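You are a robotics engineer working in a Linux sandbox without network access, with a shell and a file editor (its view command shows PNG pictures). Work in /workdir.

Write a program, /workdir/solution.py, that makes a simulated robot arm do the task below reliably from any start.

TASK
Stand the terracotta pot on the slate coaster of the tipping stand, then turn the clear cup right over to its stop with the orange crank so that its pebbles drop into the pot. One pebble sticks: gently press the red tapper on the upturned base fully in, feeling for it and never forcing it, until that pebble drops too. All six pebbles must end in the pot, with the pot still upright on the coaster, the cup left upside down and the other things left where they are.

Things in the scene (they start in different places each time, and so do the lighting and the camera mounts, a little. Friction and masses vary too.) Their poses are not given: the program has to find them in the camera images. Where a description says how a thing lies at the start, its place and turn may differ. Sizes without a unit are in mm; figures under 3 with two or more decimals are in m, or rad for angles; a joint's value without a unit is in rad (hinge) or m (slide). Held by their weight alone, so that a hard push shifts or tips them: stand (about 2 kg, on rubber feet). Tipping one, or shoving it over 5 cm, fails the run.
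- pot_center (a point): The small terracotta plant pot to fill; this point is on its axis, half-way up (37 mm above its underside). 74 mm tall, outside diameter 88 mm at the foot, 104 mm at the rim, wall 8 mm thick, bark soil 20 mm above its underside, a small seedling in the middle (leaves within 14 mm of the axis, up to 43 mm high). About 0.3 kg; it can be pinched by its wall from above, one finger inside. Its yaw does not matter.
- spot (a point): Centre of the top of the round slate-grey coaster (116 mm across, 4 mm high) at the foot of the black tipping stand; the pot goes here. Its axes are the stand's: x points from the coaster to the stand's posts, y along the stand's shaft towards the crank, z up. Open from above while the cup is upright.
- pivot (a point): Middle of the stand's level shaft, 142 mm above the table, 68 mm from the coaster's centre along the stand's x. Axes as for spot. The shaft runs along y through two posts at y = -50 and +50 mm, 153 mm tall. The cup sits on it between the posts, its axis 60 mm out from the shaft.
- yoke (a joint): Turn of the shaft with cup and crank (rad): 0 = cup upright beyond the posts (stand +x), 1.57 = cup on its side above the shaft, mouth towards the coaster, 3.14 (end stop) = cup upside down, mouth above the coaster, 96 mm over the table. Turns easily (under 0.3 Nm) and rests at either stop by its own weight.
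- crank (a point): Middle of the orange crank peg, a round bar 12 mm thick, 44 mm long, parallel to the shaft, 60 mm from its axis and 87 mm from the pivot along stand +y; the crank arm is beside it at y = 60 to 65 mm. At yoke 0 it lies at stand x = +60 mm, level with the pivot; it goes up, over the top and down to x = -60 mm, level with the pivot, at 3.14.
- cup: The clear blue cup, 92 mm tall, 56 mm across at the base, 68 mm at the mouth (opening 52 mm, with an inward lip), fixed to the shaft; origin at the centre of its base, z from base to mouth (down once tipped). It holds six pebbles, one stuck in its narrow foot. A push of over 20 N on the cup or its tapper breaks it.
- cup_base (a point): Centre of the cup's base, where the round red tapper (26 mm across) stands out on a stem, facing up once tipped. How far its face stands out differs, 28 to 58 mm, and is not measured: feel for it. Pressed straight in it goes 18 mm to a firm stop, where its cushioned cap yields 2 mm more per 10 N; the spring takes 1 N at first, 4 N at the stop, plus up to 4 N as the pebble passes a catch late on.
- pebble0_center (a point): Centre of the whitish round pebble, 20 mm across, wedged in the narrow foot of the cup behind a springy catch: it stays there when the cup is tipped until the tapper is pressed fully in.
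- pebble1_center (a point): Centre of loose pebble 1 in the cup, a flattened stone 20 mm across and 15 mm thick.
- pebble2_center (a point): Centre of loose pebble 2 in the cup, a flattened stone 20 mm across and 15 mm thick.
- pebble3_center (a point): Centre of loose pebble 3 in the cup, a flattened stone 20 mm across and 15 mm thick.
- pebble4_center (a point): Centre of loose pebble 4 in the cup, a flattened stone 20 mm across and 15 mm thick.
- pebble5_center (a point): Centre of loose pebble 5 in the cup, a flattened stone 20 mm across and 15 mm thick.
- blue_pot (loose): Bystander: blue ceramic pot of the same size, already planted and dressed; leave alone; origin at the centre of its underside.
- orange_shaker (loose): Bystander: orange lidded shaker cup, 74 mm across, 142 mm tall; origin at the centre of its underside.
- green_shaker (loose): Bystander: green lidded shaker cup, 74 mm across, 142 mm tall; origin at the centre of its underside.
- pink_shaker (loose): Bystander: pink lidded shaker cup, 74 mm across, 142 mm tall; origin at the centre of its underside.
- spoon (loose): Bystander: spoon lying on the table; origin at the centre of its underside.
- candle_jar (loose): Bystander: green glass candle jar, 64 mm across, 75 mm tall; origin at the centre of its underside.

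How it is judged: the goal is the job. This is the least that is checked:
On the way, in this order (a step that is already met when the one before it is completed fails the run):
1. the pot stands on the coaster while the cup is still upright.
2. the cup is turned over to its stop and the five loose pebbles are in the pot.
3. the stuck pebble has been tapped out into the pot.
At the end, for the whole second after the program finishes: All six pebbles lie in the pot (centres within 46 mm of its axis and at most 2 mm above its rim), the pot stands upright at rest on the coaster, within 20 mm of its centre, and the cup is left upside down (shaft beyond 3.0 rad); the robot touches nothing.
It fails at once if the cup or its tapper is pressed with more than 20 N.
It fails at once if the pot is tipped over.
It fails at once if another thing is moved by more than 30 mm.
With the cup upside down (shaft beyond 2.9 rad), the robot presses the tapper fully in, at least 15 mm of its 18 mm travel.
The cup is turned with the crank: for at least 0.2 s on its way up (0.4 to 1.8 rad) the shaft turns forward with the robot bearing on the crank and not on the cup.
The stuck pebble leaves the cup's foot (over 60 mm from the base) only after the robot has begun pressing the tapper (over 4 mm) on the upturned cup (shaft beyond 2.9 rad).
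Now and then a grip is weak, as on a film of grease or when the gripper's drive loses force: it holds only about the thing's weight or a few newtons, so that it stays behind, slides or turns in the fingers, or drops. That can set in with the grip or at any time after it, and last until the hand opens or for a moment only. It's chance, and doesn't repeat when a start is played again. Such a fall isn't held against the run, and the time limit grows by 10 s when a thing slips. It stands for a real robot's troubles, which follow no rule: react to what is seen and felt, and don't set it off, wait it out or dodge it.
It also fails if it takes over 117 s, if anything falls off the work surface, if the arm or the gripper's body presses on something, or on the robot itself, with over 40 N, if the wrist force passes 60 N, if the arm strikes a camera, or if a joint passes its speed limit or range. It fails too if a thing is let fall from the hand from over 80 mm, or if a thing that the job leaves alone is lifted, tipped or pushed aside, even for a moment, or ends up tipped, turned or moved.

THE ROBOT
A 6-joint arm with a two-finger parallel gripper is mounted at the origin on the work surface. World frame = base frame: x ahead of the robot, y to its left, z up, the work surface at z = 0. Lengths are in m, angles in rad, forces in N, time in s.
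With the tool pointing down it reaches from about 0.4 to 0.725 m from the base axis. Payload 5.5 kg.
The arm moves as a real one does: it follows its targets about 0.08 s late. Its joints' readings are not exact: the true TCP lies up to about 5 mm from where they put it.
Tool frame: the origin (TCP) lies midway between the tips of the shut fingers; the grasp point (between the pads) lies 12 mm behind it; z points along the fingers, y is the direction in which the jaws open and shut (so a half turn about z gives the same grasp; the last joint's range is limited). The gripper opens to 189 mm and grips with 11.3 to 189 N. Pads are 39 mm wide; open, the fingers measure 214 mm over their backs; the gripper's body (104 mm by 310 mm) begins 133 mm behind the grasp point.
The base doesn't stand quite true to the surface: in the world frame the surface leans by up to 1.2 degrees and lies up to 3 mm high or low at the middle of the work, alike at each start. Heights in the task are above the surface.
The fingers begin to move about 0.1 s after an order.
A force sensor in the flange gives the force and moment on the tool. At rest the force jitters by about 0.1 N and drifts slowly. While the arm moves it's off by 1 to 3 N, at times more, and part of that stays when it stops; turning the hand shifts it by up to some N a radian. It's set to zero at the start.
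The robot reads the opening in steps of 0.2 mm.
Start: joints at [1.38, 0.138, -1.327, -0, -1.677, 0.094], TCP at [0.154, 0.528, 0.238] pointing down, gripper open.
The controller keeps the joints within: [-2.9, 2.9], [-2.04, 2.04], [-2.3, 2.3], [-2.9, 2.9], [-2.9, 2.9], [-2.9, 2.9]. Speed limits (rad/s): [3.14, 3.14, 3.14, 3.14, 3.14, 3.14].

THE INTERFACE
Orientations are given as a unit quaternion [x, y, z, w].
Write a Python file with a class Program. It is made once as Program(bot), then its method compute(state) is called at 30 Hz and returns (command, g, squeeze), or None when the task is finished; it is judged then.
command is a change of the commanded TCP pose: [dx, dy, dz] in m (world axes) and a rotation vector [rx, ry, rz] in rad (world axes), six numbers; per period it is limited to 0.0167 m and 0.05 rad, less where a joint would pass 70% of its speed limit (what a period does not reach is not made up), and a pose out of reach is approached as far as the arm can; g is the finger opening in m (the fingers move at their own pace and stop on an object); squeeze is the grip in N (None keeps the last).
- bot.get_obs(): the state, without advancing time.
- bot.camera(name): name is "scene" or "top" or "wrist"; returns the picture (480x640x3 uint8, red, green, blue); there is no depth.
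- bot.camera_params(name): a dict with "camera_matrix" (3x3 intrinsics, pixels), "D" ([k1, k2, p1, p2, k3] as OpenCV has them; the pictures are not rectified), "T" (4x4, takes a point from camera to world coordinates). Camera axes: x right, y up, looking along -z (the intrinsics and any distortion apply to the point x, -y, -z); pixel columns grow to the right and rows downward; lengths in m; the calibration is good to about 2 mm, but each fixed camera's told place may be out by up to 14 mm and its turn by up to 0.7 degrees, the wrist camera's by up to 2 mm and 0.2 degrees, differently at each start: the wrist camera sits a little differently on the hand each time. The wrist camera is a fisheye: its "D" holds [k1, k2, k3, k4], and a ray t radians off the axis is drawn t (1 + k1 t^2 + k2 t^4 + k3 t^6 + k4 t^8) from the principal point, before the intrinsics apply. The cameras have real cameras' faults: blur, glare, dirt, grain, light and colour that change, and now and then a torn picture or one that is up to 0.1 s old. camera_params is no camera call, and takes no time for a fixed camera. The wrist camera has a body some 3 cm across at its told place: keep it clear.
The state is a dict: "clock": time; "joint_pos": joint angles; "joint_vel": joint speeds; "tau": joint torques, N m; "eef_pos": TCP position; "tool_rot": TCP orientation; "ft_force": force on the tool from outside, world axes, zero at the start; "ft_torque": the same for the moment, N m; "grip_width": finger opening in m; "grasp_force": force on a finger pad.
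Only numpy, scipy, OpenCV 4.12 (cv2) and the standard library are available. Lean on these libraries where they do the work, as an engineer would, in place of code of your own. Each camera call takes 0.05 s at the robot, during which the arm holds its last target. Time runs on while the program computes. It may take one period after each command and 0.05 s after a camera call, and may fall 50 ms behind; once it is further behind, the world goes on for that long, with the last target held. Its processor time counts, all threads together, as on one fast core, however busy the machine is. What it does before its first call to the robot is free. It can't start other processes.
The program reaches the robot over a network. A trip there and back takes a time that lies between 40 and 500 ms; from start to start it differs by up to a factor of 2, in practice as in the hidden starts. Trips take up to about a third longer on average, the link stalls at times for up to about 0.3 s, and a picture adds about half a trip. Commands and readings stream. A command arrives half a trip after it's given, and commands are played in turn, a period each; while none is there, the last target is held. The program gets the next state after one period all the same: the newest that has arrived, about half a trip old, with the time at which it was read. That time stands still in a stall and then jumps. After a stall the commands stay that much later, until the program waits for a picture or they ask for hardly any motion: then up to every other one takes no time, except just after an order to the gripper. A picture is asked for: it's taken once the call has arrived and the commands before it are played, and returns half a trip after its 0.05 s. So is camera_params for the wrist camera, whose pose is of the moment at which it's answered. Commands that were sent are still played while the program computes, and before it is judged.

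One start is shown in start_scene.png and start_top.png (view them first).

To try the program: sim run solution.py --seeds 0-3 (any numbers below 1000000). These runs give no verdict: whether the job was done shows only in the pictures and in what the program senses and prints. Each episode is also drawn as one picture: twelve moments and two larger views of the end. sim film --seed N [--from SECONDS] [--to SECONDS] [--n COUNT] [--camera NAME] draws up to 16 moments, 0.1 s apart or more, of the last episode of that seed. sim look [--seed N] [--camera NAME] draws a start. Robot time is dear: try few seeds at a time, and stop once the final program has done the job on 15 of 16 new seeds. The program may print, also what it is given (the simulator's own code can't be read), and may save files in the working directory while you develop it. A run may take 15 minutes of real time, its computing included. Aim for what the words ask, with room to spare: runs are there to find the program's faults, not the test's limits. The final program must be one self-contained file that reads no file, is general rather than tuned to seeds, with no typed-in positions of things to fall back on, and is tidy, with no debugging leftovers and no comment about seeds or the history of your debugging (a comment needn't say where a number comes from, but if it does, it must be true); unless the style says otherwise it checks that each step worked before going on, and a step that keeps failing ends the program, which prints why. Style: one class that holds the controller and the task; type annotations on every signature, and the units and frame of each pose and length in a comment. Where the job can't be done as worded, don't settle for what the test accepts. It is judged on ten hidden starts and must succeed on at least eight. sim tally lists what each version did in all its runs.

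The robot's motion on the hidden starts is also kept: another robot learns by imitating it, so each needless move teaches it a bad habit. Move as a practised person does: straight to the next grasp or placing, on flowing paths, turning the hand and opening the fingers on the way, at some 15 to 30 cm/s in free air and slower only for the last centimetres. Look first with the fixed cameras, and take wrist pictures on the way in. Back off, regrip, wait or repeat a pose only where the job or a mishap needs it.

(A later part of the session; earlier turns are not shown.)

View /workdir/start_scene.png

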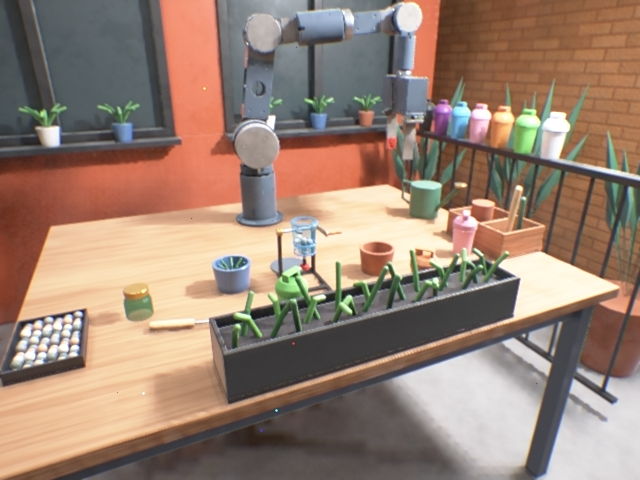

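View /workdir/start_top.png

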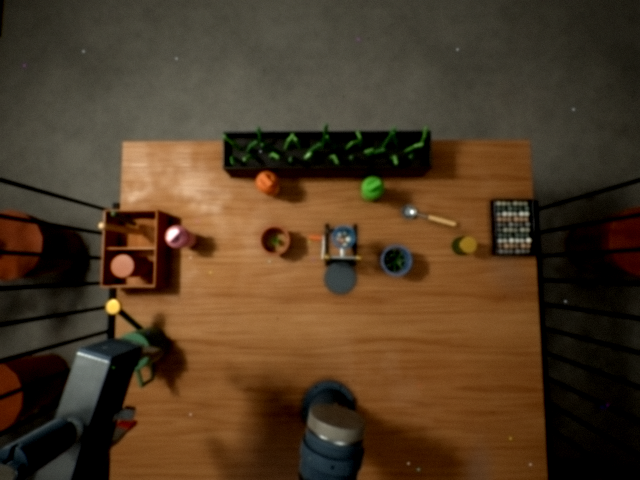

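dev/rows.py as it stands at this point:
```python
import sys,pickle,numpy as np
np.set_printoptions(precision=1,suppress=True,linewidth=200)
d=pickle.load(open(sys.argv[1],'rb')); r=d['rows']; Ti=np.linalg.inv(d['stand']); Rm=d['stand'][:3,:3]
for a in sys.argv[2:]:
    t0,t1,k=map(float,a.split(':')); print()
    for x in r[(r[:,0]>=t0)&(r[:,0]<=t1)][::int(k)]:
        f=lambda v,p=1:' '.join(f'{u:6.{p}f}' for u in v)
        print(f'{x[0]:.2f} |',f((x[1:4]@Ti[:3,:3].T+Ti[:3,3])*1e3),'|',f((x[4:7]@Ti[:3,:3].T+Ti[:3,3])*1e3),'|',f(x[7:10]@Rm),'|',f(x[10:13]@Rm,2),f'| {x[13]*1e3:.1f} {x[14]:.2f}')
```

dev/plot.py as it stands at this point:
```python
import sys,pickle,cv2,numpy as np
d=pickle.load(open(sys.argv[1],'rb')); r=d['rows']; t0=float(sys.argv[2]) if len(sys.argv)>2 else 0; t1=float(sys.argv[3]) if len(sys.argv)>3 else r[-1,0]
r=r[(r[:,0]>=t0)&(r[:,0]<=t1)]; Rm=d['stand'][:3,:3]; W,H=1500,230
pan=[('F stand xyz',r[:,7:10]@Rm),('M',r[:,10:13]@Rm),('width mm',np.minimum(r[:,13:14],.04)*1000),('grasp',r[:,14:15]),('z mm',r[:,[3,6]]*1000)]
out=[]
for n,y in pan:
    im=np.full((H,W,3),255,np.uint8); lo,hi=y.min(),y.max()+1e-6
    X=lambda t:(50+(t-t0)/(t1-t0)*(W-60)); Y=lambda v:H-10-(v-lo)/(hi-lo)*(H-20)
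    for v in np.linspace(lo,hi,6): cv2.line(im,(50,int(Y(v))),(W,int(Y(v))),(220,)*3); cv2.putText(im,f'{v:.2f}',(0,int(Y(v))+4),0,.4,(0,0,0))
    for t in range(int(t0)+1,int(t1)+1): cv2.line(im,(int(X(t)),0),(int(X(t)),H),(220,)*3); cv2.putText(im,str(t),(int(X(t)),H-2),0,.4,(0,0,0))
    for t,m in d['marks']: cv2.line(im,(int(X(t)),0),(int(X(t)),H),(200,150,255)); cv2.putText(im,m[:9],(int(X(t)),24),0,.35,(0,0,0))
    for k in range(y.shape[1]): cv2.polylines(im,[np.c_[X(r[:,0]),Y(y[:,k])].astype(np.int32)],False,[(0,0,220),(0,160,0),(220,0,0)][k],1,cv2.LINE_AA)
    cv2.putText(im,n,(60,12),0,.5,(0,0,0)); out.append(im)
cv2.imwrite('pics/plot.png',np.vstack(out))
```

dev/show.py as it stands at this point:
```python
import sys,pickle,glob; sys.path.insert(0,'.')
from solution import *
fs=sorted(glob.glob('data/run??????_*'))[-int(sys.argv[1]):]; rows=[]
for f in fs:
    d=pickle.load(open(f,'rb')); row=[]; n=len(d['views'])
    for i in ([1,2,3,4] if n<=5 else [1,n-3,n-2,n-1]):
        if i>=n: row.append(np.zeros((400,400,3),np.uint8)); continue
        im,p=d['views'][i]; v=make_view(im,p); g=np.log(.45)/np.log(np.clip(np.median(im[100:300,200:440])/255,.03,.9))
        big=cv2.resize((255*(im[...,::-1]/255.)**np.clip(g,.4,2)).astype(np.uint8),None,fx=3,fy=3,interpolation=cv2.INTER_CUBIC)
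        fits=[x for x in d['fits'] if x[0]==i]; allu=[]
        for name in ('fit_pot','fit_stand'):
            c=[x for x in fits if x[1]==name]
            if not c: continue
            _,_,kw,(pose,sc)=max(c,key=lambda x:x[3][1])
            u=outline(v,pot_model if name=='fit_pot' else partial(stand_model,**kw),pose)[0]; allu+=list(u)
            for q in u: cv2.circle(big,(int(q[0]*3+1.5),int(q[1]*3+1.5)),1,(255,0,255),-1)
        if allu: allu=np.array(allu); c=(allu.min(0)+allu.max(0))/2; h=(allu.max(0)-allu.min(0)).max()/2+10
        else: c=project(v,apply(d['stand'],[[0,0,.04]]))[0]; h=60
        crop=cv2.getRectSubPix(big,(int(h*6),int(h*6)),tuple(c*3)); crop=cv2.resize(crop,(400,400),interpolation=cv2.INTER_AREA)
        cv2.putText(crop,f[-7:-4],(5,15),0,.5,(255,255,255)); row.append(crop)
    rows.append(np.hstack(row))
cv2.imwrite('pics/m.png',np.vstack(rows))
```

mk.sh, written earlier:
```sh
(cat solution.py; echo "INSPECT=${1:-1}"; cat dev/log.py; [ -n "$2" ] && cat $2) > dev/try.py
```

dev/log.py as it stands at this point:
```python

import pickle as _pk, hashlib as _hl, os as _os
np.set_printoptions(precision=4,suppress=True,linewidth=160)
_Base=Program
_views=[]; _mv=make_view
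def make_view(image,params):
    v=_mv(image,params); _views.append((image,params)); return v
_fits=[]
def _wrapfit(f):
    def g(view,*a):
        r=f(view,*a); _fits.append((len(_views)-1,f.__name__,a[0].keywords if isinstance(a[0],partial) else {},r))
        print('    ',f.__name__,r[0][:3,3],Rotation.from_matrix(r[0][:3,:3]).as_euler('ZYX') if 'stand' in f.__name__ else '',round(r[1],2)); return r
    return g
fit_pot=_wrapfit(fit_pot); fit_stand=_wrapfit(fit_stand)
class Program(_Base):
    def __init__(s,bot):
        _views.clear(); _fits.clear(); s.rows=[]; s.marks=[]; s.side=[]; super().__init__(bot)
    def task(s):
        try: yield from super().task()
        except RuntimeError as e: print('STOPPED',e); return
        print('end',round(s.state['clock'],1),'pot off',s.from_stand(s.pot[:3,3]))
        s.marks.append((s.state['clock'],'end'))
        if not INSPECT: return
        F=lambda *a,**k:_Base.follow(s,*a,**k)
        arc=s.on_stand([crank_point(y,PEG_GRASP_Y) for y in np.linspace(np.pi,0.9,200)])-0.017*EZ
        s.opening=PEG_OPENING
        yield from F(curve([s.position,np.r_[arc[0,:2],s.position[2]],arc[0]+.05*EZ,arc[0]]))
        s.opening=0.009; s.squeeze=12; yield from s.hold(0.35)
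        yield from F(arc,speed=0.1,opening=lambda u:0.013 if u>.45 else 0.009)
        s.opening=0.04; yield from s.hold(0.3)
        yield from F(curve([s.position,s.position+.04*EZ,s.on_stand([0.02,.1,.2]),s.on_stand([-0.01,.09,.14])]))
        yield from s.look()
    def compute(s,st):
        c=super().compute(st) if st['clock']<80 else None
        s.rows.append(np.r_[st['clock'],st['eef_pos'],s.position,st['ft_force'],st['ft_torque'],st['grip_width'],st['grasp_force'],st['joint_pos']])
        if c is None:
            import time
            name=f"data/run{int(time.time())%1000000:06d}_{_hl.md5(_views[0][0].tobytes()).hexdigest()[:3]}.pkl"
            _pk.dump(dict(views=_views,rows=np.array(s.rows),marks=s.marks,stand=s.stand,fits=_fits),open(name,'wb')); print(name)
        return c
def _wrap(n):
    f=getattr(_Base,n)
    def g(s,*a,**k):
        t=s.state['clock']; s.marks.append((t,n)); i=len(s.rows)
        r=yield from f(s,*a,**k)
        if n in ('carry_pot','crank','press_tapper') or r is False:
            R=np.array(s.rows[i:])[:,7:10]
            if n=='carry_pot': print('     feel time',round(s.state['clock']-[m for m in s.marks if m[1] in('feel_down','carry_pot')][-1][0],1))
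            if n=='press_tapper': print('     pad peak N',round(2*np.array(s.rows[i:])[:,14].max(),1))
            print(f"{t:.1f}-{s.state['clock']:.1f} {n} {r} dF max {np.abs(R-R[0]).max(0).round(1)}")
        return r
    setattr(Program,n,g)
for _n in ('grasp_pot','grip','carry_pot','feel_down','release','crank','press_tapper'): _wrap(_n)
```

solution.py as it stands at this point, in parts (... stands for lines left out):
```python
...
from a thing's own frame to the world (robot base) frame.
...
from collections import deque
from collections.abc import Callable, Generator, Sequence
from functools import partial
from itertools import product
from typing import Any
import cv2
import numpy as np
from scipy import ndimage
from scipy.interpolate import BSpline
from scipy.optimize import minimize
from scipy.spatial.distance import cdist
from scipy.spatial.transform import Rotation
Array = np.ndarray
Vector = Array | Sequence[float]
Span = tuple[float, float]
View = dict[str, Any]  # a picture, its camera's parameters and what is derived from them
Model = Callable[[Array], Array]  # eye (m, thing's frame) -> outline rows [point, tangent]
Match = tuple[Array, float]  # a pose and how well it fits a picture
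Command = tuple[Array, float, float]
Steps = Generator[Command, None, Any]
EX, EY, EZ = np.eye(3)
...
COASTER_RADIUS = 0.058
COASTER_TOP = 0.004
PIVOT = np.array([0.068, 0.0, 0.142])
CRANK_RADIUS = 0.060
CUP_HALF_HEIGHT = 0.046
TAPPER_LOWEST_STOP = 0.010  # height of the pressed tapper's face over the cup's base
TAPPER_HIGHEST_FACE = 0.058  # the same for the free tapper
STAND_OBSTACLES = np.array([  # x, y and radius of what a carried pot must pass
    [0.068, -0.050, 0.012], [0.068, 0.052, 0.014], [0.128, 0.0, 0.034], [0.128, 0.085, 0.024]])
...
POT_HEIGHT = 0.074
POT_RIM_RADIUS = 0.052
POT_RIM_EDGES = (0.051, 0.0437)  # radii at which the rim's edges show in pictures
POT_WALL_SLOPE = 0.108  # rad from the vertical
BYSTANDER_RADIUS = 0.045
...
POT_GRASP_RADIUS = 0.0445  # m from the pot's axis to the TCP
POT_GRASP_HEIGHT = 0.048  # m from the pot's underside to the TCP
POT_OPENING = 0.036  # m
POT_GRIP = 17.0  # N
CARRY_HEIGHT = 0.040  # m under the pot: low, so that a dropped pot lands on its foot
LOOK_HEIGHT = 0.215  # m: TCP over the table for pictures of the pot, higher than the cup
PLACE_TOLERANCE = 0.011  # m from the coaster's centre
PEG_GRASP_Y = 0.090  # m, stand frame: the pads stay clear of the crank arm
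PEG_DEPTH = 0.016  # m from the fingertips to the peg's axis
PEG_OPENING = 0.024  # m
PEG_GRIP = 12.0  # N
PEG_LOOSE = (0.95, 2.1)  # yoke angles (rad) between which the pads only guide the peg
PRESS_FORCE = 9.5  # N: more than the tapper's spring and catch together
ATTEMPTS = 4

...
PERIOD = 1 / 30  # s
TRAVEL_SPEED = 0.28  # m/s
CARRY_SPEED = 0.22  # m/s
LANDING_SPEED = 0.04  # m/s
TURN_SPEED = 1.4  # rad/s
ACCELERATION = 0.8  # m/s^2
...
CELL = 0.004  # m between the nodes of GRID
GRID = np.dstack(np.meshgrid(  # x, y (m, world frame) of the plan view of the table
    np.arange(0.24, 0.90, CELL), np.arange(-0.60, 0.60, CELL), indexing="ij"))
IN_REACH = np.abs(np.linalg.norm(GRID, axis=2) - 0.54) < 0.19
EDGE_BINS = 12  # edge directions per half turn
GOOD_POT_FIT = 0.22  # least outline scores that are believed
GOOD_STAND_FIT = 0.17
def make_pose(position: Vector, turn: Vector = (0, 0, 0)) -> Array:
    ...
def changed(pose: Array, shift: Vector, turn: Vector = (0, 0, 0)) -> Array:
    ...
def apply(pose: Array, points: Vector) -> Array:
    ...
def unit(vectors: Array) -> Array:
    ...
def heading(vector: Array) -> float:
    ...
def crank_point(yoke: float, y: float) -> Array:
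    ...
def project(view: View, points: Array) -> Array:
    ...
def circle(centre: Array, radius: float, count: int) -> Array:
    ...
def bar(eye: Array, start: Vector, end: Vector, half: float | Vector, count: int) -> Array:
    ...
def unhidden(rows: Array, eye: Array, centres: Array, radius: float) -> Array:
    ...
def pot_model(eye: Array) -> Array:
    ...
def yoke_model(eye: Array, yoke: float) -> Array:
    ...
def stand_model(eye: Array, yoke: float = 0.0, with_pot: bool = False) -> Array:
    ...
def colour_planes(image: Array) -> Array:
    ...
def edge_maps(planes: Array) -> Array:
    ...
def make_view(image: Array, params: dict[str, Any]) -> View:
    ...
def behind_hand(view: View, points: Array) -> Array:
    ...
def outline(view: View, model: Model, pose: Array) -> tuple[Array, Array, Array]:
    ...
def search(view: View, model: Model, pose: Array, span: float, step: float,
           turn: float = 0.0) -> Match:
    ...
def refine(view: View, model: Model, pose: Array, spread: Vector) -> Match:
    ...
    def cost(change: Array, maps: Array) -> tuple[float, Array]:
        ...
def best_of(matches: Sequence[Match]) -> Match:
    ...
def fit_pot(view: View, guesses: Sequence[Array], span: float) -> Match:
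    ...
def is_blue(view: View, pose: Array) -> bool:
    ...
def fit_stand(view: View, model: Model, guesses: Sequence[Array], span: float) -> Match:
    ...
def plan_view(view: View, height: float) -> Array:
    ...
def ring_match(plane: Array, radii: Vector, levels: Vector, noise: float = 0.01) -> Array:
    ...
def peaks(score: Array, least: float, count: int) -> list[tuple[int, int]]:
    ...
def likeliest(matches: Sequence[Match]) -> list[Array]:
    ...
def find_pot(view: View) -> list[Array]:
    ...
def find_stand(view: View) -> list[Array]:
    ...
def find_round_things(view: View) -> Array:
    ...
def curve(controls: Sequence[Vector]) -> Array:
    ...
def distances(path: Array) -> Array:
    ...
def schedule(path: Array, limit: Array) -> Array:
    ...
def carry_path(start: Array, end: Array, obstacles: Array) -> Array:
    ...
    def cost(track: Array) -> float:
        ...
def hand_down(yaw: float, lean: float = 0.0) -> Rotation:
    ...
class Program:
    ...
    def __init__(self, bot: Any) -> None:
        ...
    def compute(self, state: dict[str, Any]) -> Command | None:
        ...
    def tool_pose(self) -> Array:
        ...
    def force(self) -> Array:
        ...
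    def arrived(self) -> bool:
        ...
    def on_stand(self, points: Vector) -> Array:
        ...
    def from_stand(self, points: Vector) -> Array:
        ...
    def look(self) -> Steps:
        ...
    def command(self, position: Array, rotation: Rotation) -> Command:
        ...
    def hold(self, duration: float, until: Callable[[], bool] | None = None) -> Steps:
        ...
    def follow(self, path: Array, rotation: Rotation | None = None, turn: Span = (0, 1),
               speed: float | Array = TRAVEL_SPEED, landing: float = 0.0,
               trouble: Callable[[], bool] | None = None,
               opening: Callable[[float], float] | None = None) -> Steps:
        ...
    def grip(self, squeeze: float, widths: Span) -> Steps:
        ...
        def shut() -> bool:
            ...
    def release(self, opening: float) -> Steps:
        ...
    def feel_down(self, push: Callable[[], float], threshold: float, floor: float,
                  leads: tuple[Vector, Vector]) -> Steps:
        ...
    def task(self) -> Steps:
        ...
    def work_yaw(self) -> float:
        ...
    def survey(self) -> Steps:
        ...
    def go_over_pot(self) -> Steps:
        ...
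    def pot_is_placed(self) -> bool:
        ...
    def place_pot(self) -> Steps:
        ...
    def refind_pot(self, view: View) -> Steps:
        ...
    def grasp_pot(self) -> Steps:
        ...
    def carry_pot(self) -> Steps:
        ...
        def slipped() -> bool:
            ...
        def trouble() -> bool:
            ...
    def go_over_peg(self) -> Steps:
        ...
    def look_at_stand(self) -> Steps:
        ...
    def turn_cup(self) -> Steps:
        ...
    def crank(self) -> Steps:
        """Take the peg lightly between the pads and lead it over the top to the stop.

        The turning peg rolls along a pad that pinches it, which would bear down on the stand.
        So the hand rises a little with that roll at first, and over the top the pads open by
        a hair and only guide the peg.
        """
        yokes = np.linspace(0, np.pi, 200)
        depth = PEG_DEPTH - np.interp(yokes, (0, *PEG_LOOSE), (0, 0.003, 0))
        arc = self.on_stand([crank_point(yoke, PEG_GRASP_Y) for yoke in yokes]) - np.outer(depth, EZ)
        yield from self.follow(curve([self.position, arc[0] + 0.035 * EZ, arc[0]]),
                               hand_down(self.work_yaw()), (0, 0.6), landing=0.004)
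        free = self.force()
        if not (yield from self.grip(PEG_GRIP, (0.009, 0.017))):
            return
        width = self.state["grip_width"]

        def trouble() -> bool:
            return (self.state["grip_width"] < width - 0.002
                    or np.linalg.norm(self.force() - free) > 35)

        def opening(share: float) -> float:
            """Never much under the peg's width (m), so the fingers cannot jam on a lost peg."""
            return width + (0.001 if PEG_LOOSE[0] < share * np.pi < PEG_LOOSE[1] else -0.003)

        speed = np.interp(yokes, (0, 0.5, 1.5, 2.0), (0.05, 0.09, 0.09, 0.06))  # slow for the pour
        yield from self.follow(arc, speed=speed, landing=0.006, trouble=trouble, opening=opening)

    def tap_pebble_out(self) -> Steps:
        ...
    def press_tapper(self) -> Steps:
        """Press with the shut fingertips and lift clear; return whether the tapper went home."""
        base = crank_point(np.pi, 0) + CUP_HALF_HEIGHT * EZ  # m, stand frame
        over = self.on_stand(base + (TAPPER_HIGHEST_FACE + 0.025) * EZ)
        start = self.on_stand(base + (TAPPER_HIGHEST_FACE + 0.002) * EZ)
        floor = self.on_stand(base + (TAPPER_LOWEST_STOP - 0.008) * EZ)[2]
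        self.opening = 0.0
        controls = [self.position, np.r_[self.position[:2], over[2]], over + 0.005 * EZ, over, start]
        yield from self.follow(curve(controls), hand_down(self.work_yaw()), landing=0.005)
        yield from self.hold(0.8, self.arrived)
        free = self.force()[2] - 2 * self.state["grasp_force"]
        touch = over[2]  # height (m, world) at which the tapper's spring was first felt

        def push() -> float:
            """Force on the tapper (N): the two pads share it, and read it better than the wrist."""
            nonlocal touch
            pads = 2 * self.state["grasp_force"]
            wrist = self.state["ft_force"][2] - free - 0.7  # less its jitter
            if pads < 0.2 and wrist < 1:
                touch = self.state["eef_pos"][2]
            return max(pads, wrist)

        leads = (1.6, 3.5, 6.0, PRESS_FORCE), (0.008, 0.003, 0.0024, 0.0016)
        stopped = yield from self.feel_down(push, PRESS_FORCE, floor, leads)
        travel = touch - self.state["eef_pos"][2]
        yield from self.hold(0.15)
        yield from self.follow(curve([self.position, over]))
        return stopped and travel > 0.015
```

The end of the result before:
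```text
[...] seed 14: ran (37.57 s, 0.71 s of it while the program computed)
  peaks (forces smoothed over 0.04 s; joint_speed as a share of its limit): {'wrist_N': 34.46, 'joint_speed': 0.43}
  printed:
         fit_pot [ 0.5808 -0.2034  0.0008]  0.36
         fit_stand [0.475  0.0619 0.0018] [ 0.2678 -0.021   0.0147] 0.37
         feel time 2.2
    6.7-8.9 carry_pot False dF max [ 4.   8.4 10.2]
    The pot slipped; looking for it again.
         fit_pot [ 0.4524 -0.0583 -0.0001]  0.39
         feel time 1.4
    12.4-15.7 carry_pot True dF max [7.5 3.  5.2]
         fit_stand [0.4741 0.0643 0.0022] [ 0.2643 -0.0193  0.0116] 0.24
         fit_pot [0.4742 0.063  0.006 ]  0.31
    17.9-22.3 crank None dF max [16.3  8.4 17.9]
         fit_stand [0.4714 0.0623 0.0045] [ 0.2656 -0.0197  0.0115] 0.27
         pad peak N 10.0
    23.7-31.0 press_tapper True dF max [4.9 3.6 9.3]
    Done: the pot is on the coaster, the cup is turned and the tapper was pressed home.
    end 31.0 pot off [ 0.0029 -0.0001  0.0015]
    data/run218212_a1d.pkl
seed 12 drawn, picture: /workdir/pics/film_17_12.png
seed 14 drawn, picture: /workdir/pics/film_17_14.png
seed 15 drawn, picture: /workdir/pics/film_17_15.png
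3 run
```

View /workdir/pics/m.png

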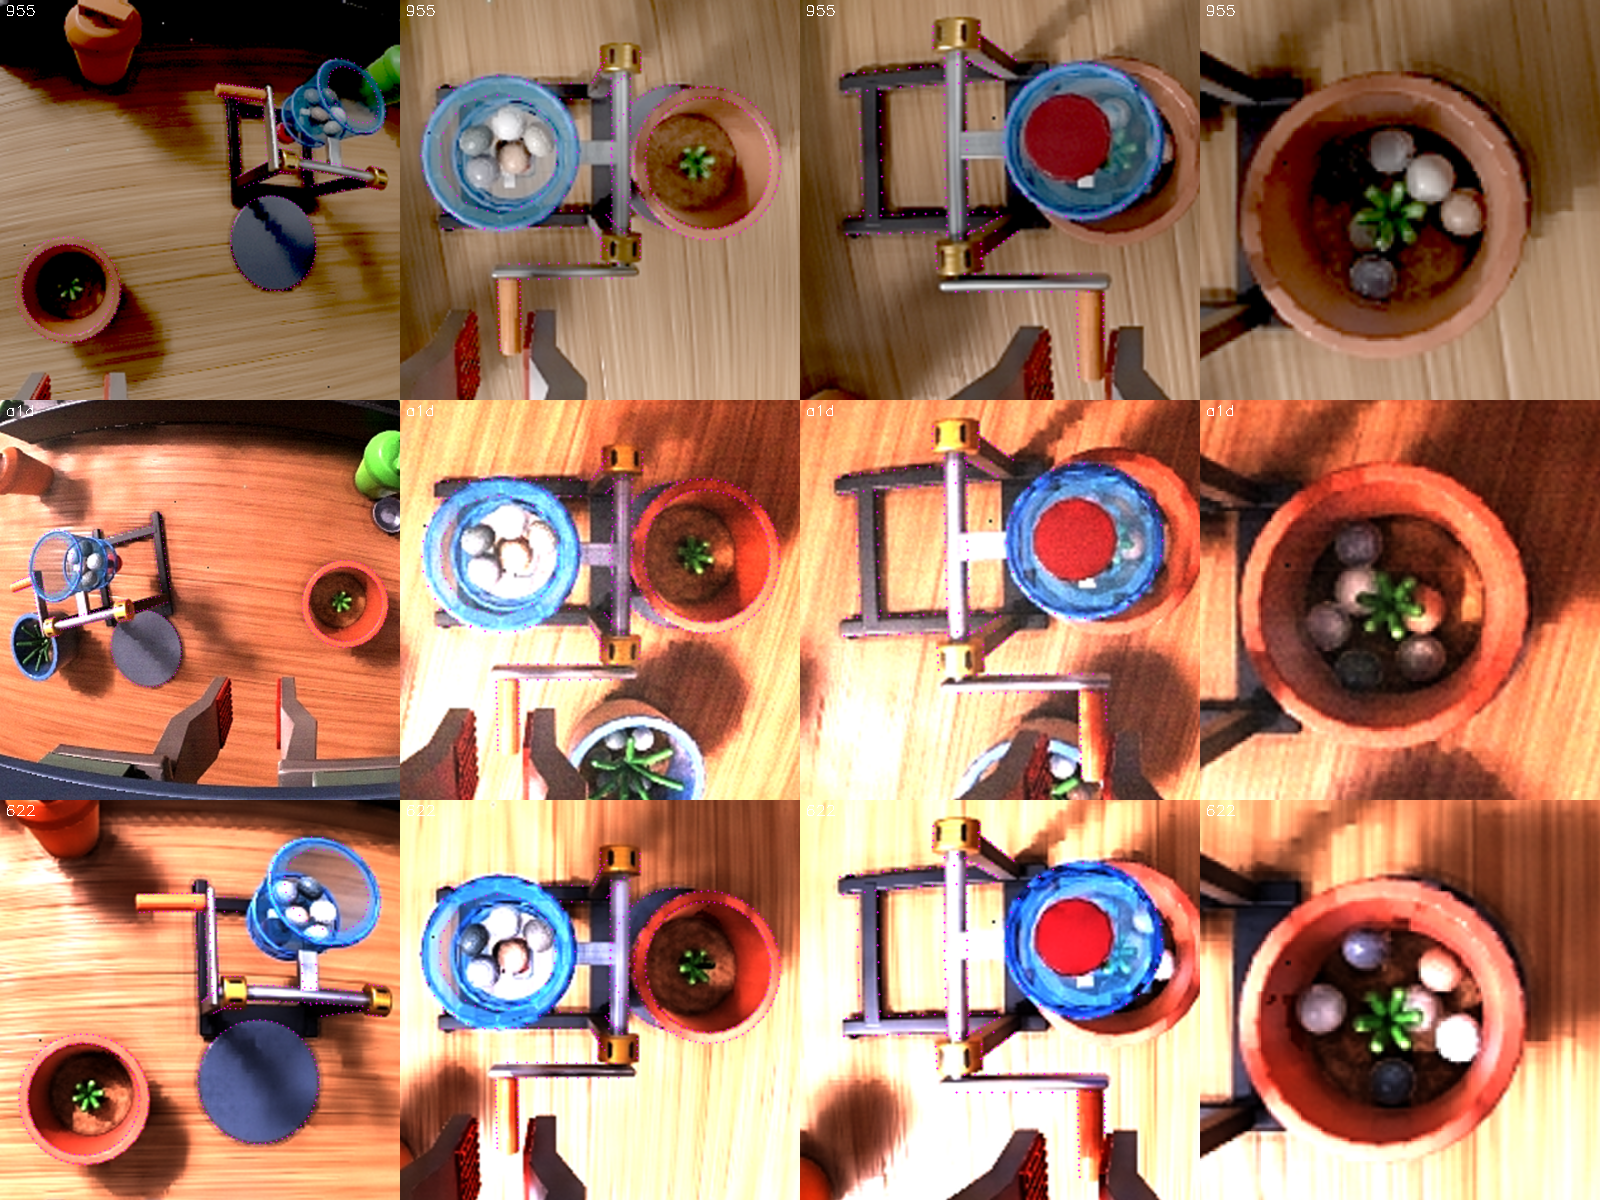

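```bash
cd /workdir; python3 dev/rows.py data/run218261_622.pkl 12.9:15.0:2; python3 dev/plot.py data/run218212_a1d.pkl; python3 -c "
import cv2,numpy as np
m=cv2.imread('pics/m.png')[:400,1200:]; cv2.imwrite('pics/m2.png',cv2.resize((255*(m/255.)**.45).astype(np.uint8),None,fx=1.5,fy=1.5))"
```

View /workdir/pics/m2.png

View /workdir/pics/plot.png

```text

12.91 |  -86.7  101.6   50.8 |  -87.5   99.1   45.1 |   -1.2   -4.3   -0.3 |   0.05   0.34  -0.09 | 35.9 0.00
12.97 |  -86.7  100.9   48.4 |  -87.5   99.1   45.1 |   -1.2   -4.5    0.1 |   0.07   0.34  -0.11 | 35.9 0.00
13.04 |  -86.9  100.4   47.0 |  -87.5   99.1   45.1 |   -1.5   -4.2    0.5 |   0.06   0.33  -0.09 | 35.9 0.00
13.11 |  -87.0  100.0   46.5 |  -87.5   99.1   45.1 |   -1.3   -4.5    1.0 |   0.07   0.35  -0.11 | 34.9 0.00
13.17 |  -87.1   99.8   46.2 |  -87.5   99.1   45.1 |   -0.9   -4.2    1.3 |   0.07   0.33  -0.10 | 24.0 0.00
13.24 |  -87.2   99.6   46.0 |  -87.5   99.1   45.3 |   -1.5   -7.6    3.0 |  -0.73   0.20  -0.28 | 13.2 15.12
13.28 |  -87.1   99.5   45.9 |  -87.5   99.1   46.6 |   -1.5   -4.0    0.6 |   0.32   0.34  -0.03 | 12.4 17.89
13.35 |  -87.0   99.5   45.9 |  -87.4   99.1   50.3 |   -1.9   -3.8    3.2 |   0.38   0.37  -0.04 | 12.4 17.87
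13.43 |  -87.0   99.5   45.9 |  -87.4   99.1   57.1 |   -0.4   -4.4    1.1 |   0.15   0.06  -0.09 | 12.4 17.32
13.44 |  -87.0   99.5   45.9 |  -87.3   99.0   66.4 |   -1.3   -5.2    0.8 |   0.00   0.06  -0.08 | 12.4 17.30
13.51 |  -87.0   99.5   45.8 |  -87.1   98.7   75.4 |   -0.3   -4.7    2.4 |  -0.02  -0.03  -0.09 | 12.4 17.32
13.63 |  -87.0   99.4   45.8 |  -86.9   97.3   81.8 |   -1.5   -3.6    1.6 |   0.31   0.15  -0.04 | 12.4 17.30
13.70 |  -88.5   98.4   45.9 |  -86.1   92.5   84.7 |    0.8   -3.8   -2.5 |   0.40  -0.19  -0.02 | 12.4 17.28
13.77 |  -91.4   96.3   49.3 |  -84.6   84.7   85.0 |   -3.2   -5.3   -5.9 |   0.04   0.67  -0.09 | 12.2 17.52
13.83 |  -91.1   96.1   58.3 |  -81.8   73.8   85.0 |   -2.3   -4.5   -2.1 |   0.17   0.61  -0.10 | 12.0 17.88
13.89 |  -89.7   96.4   67.6 |  -77.6   60.9   84.9 |   -1.8   -4.3   -0.4 |   0.20   0.47  -0.09 | 11.6 17.98
13.95 |  -88.3   96.2   75.7 |  -74.9   54.1   84.8 |   -6.3   -2.9    2.9 |  -0.41   1.26  -0.29 | 8.9 13.46
14.01 |  -86.8   94.1   81.5 |  -74.9   54.1   84.8 |   -1.6   -1.5    2.4 |   0.41   0.33  -0.07 | 2.6 0.00
14.11 |  -83.2   84.6   85.8 |  -74.9   54.1   84.8 |   -2.8   -2.7    0.2 |   0.25   0.44  -0.10 | 0.4 0.00
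14.16 |  -80.3   78.0   87.2 |  -74.9   54.1   84.8 |   -1.2   -1.6    0.5 |   0.37   0.37  -0.08 | 0.4 0.00
14.24 |  -75.2   63.0   88.3 |  -74.9   54.1   84.8 |    0.1   -7.5    1.6 |  -0.20   0.19  -0.12 | 0.4 0.00
14.29 |  -73.1   55.7   88.2 |  -74.9   54.1   84.8 |    1.7  -10.0    0.9 |  -0.65   0.03  -0.14 | 0.4 0.00
14.33 |  -72.5   53.5   88.2 |  -74.9   54.1   84.8 |    0.1   -6.8    0.7 |  -0.27   0.21  -0.12 | 0.4 0.00
14.44 |  -72.8   53.6   87.9 |  -74.9   54.1   84.8 |   -1.2   -3.3    0.8 |   0.13   0.37  -0.07 | 0.4 0.00
14.52 |  -73.0   53.9   87.9 |  -74.9   54.1   84.8 |   -1.3   -4.1    0.7 |   0.08   0.34  -0.09 | 0.4 0.00
14.57 |  -73.1   54.1   87.8 |  -74.9   54.1   84.8 |   -1.2   -4.0    0.6 |   0.08   0.33  -0.08 | 0.4 0.00
14.62 |  -73.3   54.1   87.6 |  -74.9   54.1   84.8 |   -1.1   -3.7    0.3 |   0.08   0.31  -0.09 | 0.4 0.00
14.67 |  -73.5   54.1   87.2 |  -74.9   54.1   84.8 |   -1.2   -3.9    1.0 |   0.08   0.34  -0.09 | 0.4 0.00
14.78 |  -74.1   54.0   86.4 |  -74.9   54.1   84.8 |   -1.4   -4.6    0.5 |   0.08   0.34  -0.09 | 0.4 0.00
14.84 |  -74.3   54.0   86.1 |  -74.9   54.1   84.8 |   -1.1   -4.3    0.8 |   0.09   0.34  -0.09 | 0.4 0.00
14.91 |  -74.4   54.0   85.9 |  -75.0   54.1   85.0 |   -1.4   -4.4    0.6 |   0.09   0.33  -0.10 | 0.4 0.00
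14.97 |  -74.5   54.0   85.7 |  -75.1   54.2   86.1 |   -1.0   -4.5    0.9 |   0.09   0.33  -0.10 | 0.4 0.00
```

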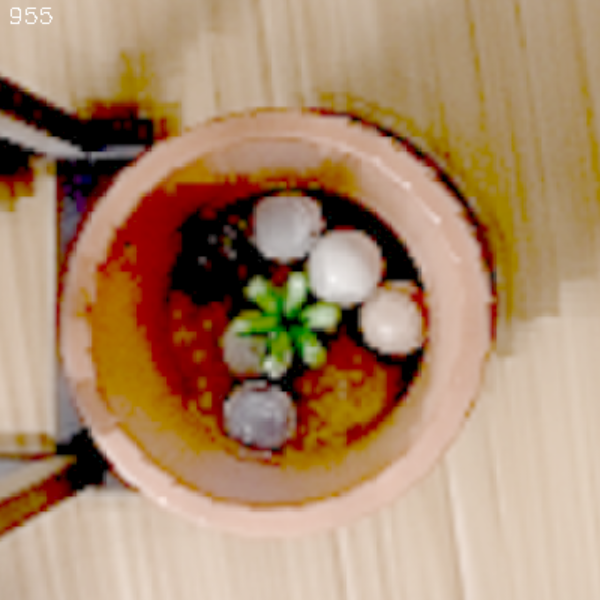

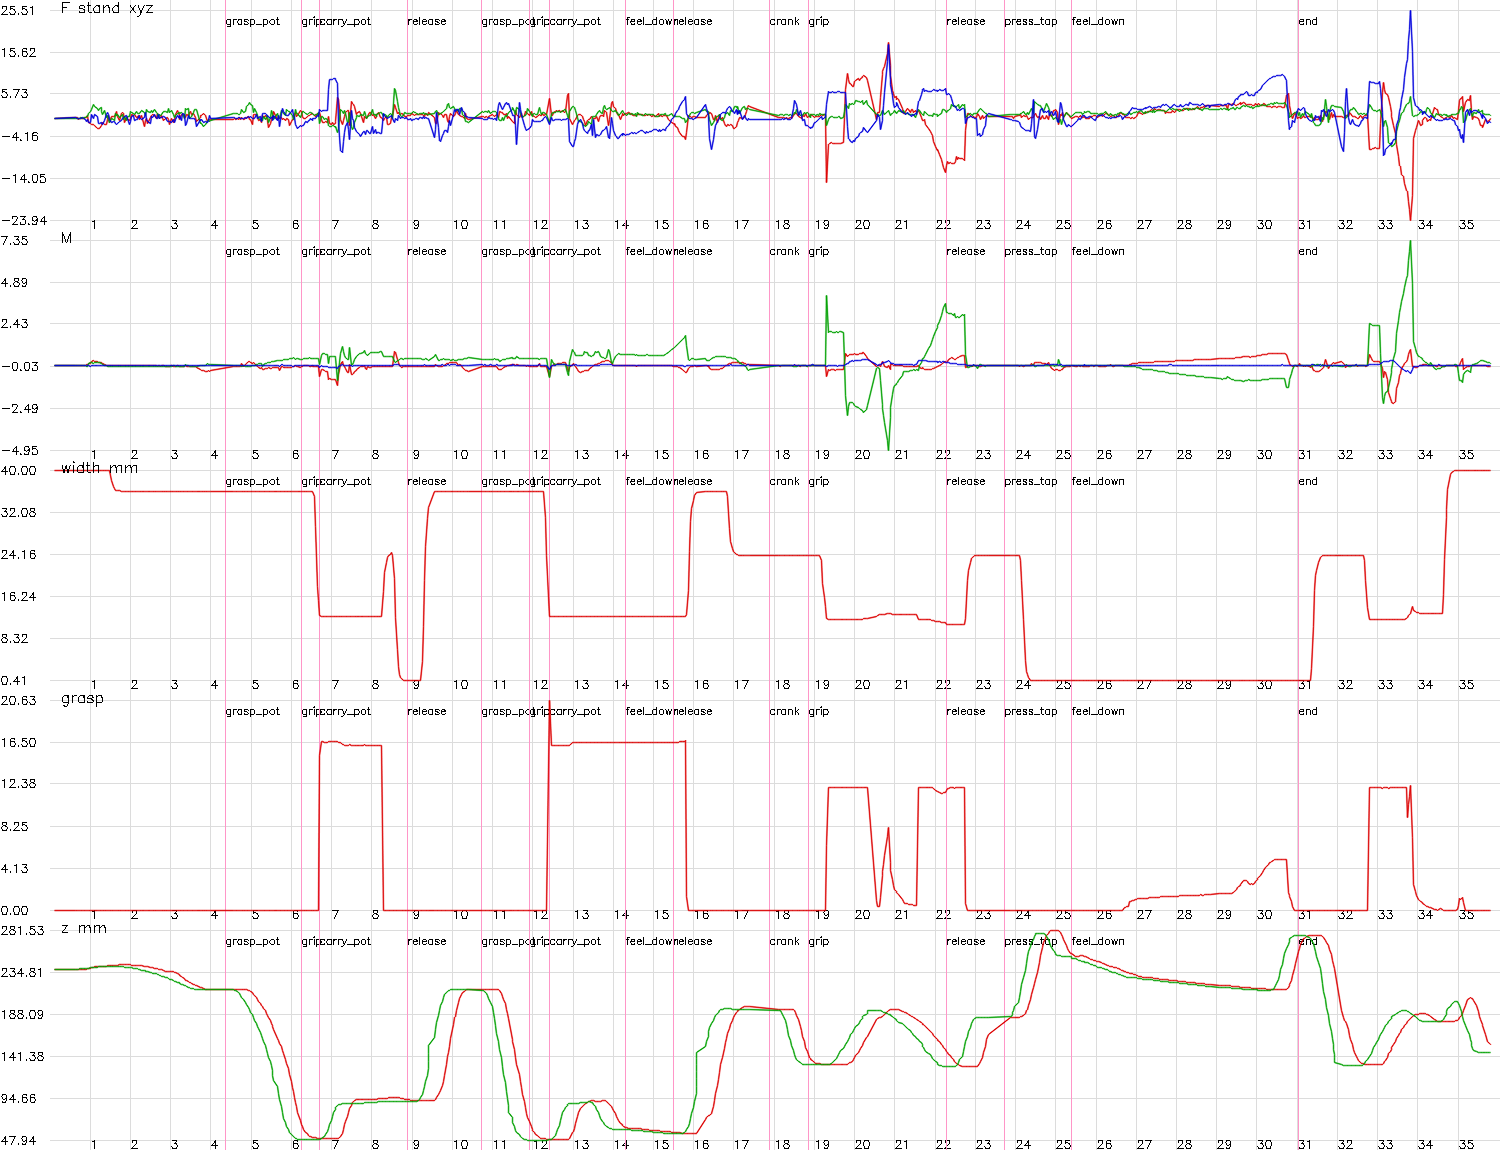

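```bash
cd /workdir; python3 - <<'E'
s=open('solution.py').read()
def rep(a,b):
    global s
    assert s.count(a)==1,a
    s=s.replace(a,b)
rep("PEG_DEPTH = 0.016","PEG_DEPTH = 0.018")
rep("np.interp(yokes, (0, *PEG_LOOSE), (0, 0.003, 0))","np.interp(yokes, (0, 0.95, 1.4, 2.1), (0, 0.0035, 0.008, 0))")
rep("""        So the hand rises a little with that roll at first, and over the top the pads open by
        a hair and only guide the peg.""","""        So the hand rises a little with that roll on the way up, and over the top the pads open
        by a hair and only guide the peg.""")
rep("""            wrist = self.state["ft_force"][2] - free - 0.7  # less its jitter
            if pads < 0.2 and wrist < 1:
                touch = self.state["eef_pos"][2]
            return max(pads, wrist)
""","""            wrist = self.state["ft_force"][2] - free
            if pads > 0.2:
                return max(pads, wrist - 1.0)
            if wrist < 1.5:
                touch = self.state["eef_pos"][2]
            return wrist
""")
rep("leads = (1.6, 3.5, 6.0, PRESS_FORCE), (0.008, 0.003, 0.0024, 0.0016)","leads = (2.0, 3.0, 3.7, 6.0, PRESS_FORCE), (0.009, 0.006, 0.003, 0.0026, 0.0017)")
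open('solution.py','w').write(s)
s=open('dev/log.py').read()
s=s.replace("yield from F(arc,speed=0.1,opening=lambda u:0.013 if u>.45 else 0.009)","yield from F(arc+np.outer(np.interp(np.linspace(0,1,200),(0,.42,.65,1),(0,.004,.008,0)),EZ),speed=0.1,opening=lambda u:0.013 if u>.42 else 0.009)")
open('dev/log.py','w').write(s)
E
sh dev/mk.sh 1; sim run dev/try.py --seeds 8,11,54,72,67,69 | grep -v drawn; python3 dev/show.py 6; python3 -c "
import cv2; m=cv2.imread('pics/m.png'); cv2.imwrite('pics/m.png',cv2.resize(m,None,fx=.75,fy=.75,interpolation=cv2.INTER_AREA))"
```

View /workdir/pics/m.png

```text
seed 8: ran (31.17 s, 0.74 s of it while the program computed)
  peaks (forces smoothed over 0.04 s; joint_speed as a share of its limit): {'wrist_N': 11.76, 'joint_speed': 0.5}
  printed:
         fit_pot [0.4009 0.2504 0.    ]  0.4
         fit_stand [0.55   0.0454 0.0029] [ 0.0059 -0.0156  0.0158] 0.42
         feel time 2.2
    5.9-10.5 carry_pot True dF max [ 3.2  3.4 11.6]
         fit_stand [0.5518 0.0452 0.0046] [ 0.0062 -0.0104  0.0155] 0.35
         fit_pot [0.5492 0.0463 0.0057]  0.43
    12.8-17.1 crank None dF max [11.8  5.3 11.5]
         fit_stand [0.5505 0.0448 0.0041] [ 0.0015 -0.0119  0.0187] 0.39
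         pad peak N 11.3
    18.5-24.6 press_tapper True dF max [ 6.1  2.9 10. ]
    Done: the pot is on the coaster, the cup is turned and the tapper was pressed home.
    end 24.6 pot off [-0.0012  0.0015  0.0016]
    data/run218423_f09.pkl
seed 11: ran (29.57 s, 0.62 s of it while the program computed)
  peaks (forces smoothed over 0.04 s; joint_speed as a share of its limit): {'wrist_N': 20.69, 'joint_speed': 0.5}
  printed:
         fit_pot [0.3661 0.3229 0.0057]  0.41
         fit_stand [ 0.4737 -0.0148 -0.0031] [-0.452  -0.0024  0.0172] 0.4
         feel time 0.3
    5.6-9.0 carry_pot True dF max [ 6.4  5.2 11.6]
         fit_stand [ 0.4769 -0.0117  0.0019] [-0.4472 -0.0033  0.0169] 0.31
         fit_pot [ 0.4738 -0.0107  0.0037]  0.36
    11.2-15.6 crank None dF max [11.   8.   9.5]
         fit_stand [ 0.4742 -0.0113  0.0006] [-0.441  -0.0023  0.0217] 0.35
         pad peak N 11.7
    17.2-22.9 press_tapper True dF max [ 4.3  6.5 11.6]
    Done: the pot is on the coaster, the cup is turned and the tapper was pressed home.
    end 22.9 pot off [-0.0006  0.0005  0.003 ]
    data/run218427_d06.pkl
seed 54: ran (31.44 s, 0.72 s of it while the program computed)
  peaks (forces smoothed over 0.04 s; joint_speed as a share of its limit): {'wrist_N': 18.12, 'joint_speed': 0.5}
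  printed:
         fit_pot [0.3912 0.288  0.0048]  0.45
         fit_stand [ 0.5709 -0.0784 -0.0031] [-0.2275 -0.0069  0.0168] 0.45
         feel time 0.5
    6.1-9.8 carry_pot True dF max [ 3.8  6.6 10.6]
         fit_stand [ 0.5719 -0.0806  0.0017] [-0.2087 -0.0048  0.0181] 0.38
         fit_pot [ 0.5714 -0.0779  0.0044]  0.45
    12.0-16.4 crank None dF max [11.3  4.  10.3]
         fit_stand [ 0.5735 -0.0808  0.0021] [-0.211  -0.0072  0.0159] 0.41
         pad peak N 18.0
    18.0-24.6 press_tapper True dF max [ 7.6  5.  16.9]
    Done: the pot is on the coaster, the cup is turned and the tapper was pressed home.
    end 24.6 pot off [-0.0027  0.0024  0.0023]
    data/run218428_db3.pkl
seed 72: ran (30.68 s, 0.77 s of it while the program computed)
  peaks (forces smoothed over 0.04 s; joint_speed as a share of its limit): {'wrist_N': 18.7, 'joint_speed': 0.4}
  printed:
         fit_pot [ 0.4871 -0.1875  0.0011]  0.41
         fit_stand [0.5583 0.0344 0.0043] [-0.0712 -0.0242  0.0114] 0.4
         feel time 1.4
    6.6-10.4 carry_pot True dF max [4.5 5.4 9.9]
         fit_stand [0.5563 0.0358 0.0055] [-0.0676 -0.0182  0.0153] 0.37
         fit_pot [0.5586 0.0332 0.0084]  0.38
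    12.4-16.8 crank None dF max [16.1  3.7 10. ]
         fit_stand [0.5554 0.038  0.0058] [-0.0706 -0.0135  0.022 ] 0.39
         pad peak N 11.6
    18.2-24.0 press_tapper True dF max [5.5 3.2 9.9]
    Done: the pot is on the coaster, the cup is turned and the tapper was pressed home.
    end 24.0 pot off [ 0.0036 -0.0045  0.0027]
    data/run218429_a26.pkl
seed 67: ran (30.62 s, 0.51 s of it while the program computed)
  peaks (forces smoothed over 0.04 s; joint_speed as a share of its limit): {'wrist_N': 16.92, 'joint_speed': 0.5}
  printed:
         fit_pot [0.4946 0.32   0.0015]  0.42
         fit_stand [ 0.4748 -0.1005 -0.0044] [-0.1581 -0.0134  0.0109] 0.44
         feel time 1.8
    5.0-10.2 carry_pot True dF max [ 5.   8.8 12.9]
         fit_stand [ 0.4785 -0.0997 -0.0004] [-0.1513 -0.0122  0.0165] 0.36
         fit_pot [ 0.4729 -0.0977  0.0019]  0.43
    12.4-16.8 crank None dF max [10.1  5.6  8.5]
         fit_stand [ 0.476  -0.0988  0.0001] [-0.151  -0.0128  0.0176] 0.4
         pad peak N 11.7
    18.2-24.0 press_tapper True dF max [ 6.   2.8 10. ]
    Done: the pot is on the coaster, the cup is turned and the tapper was pressed home.
    end 24.0 pot off [-0.0032  0.0007  0.0018]
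    data/run218537_24f.pkl
seed 69: ran (31.77 s, 0.56 s of it while the program computed)
  peaks (forces smoothed over 0.04 s; joint_speed as a share of its limit): {'wrist_N': 12.59, 'joint_speed': 0.41}
  printed:
         fit_pot [ 0.3786 -0.228  -0.004 ]  0.45
         fit_stand [0.5844 0.0498 0.002 ] [ 0.2105 -0.0046  0.0027] 0.35
         feel time 1.3
    6.6-11.2 carry_pot True dF max [5.9 2.8 6.5]
         fit_stand [0.581  0.0517 0.0051] [ 0.2022 -0.0092  0.0119] 0.22
         fit_pot [0.5826 0.0506 0.006 ]  0.27
    13.3-17.7 crank None dF max [17.   6.8 11. ]
         fit_stand [0.5822 0.0518 0.0067] [ 0.1977 -0.0211  0.0128] 0.35
         pad peak N 10.8
    19.2-25.1 press_tapper True dF max [3.8 3.5 8.4]
    Done: the pot is on the coaster, the cup is turned and the tapper was pressed home.
    end 25.1 pot off [ 0.0001 -0.0013 -0.0007]
    data/run218540_957.pkl
6 run
```

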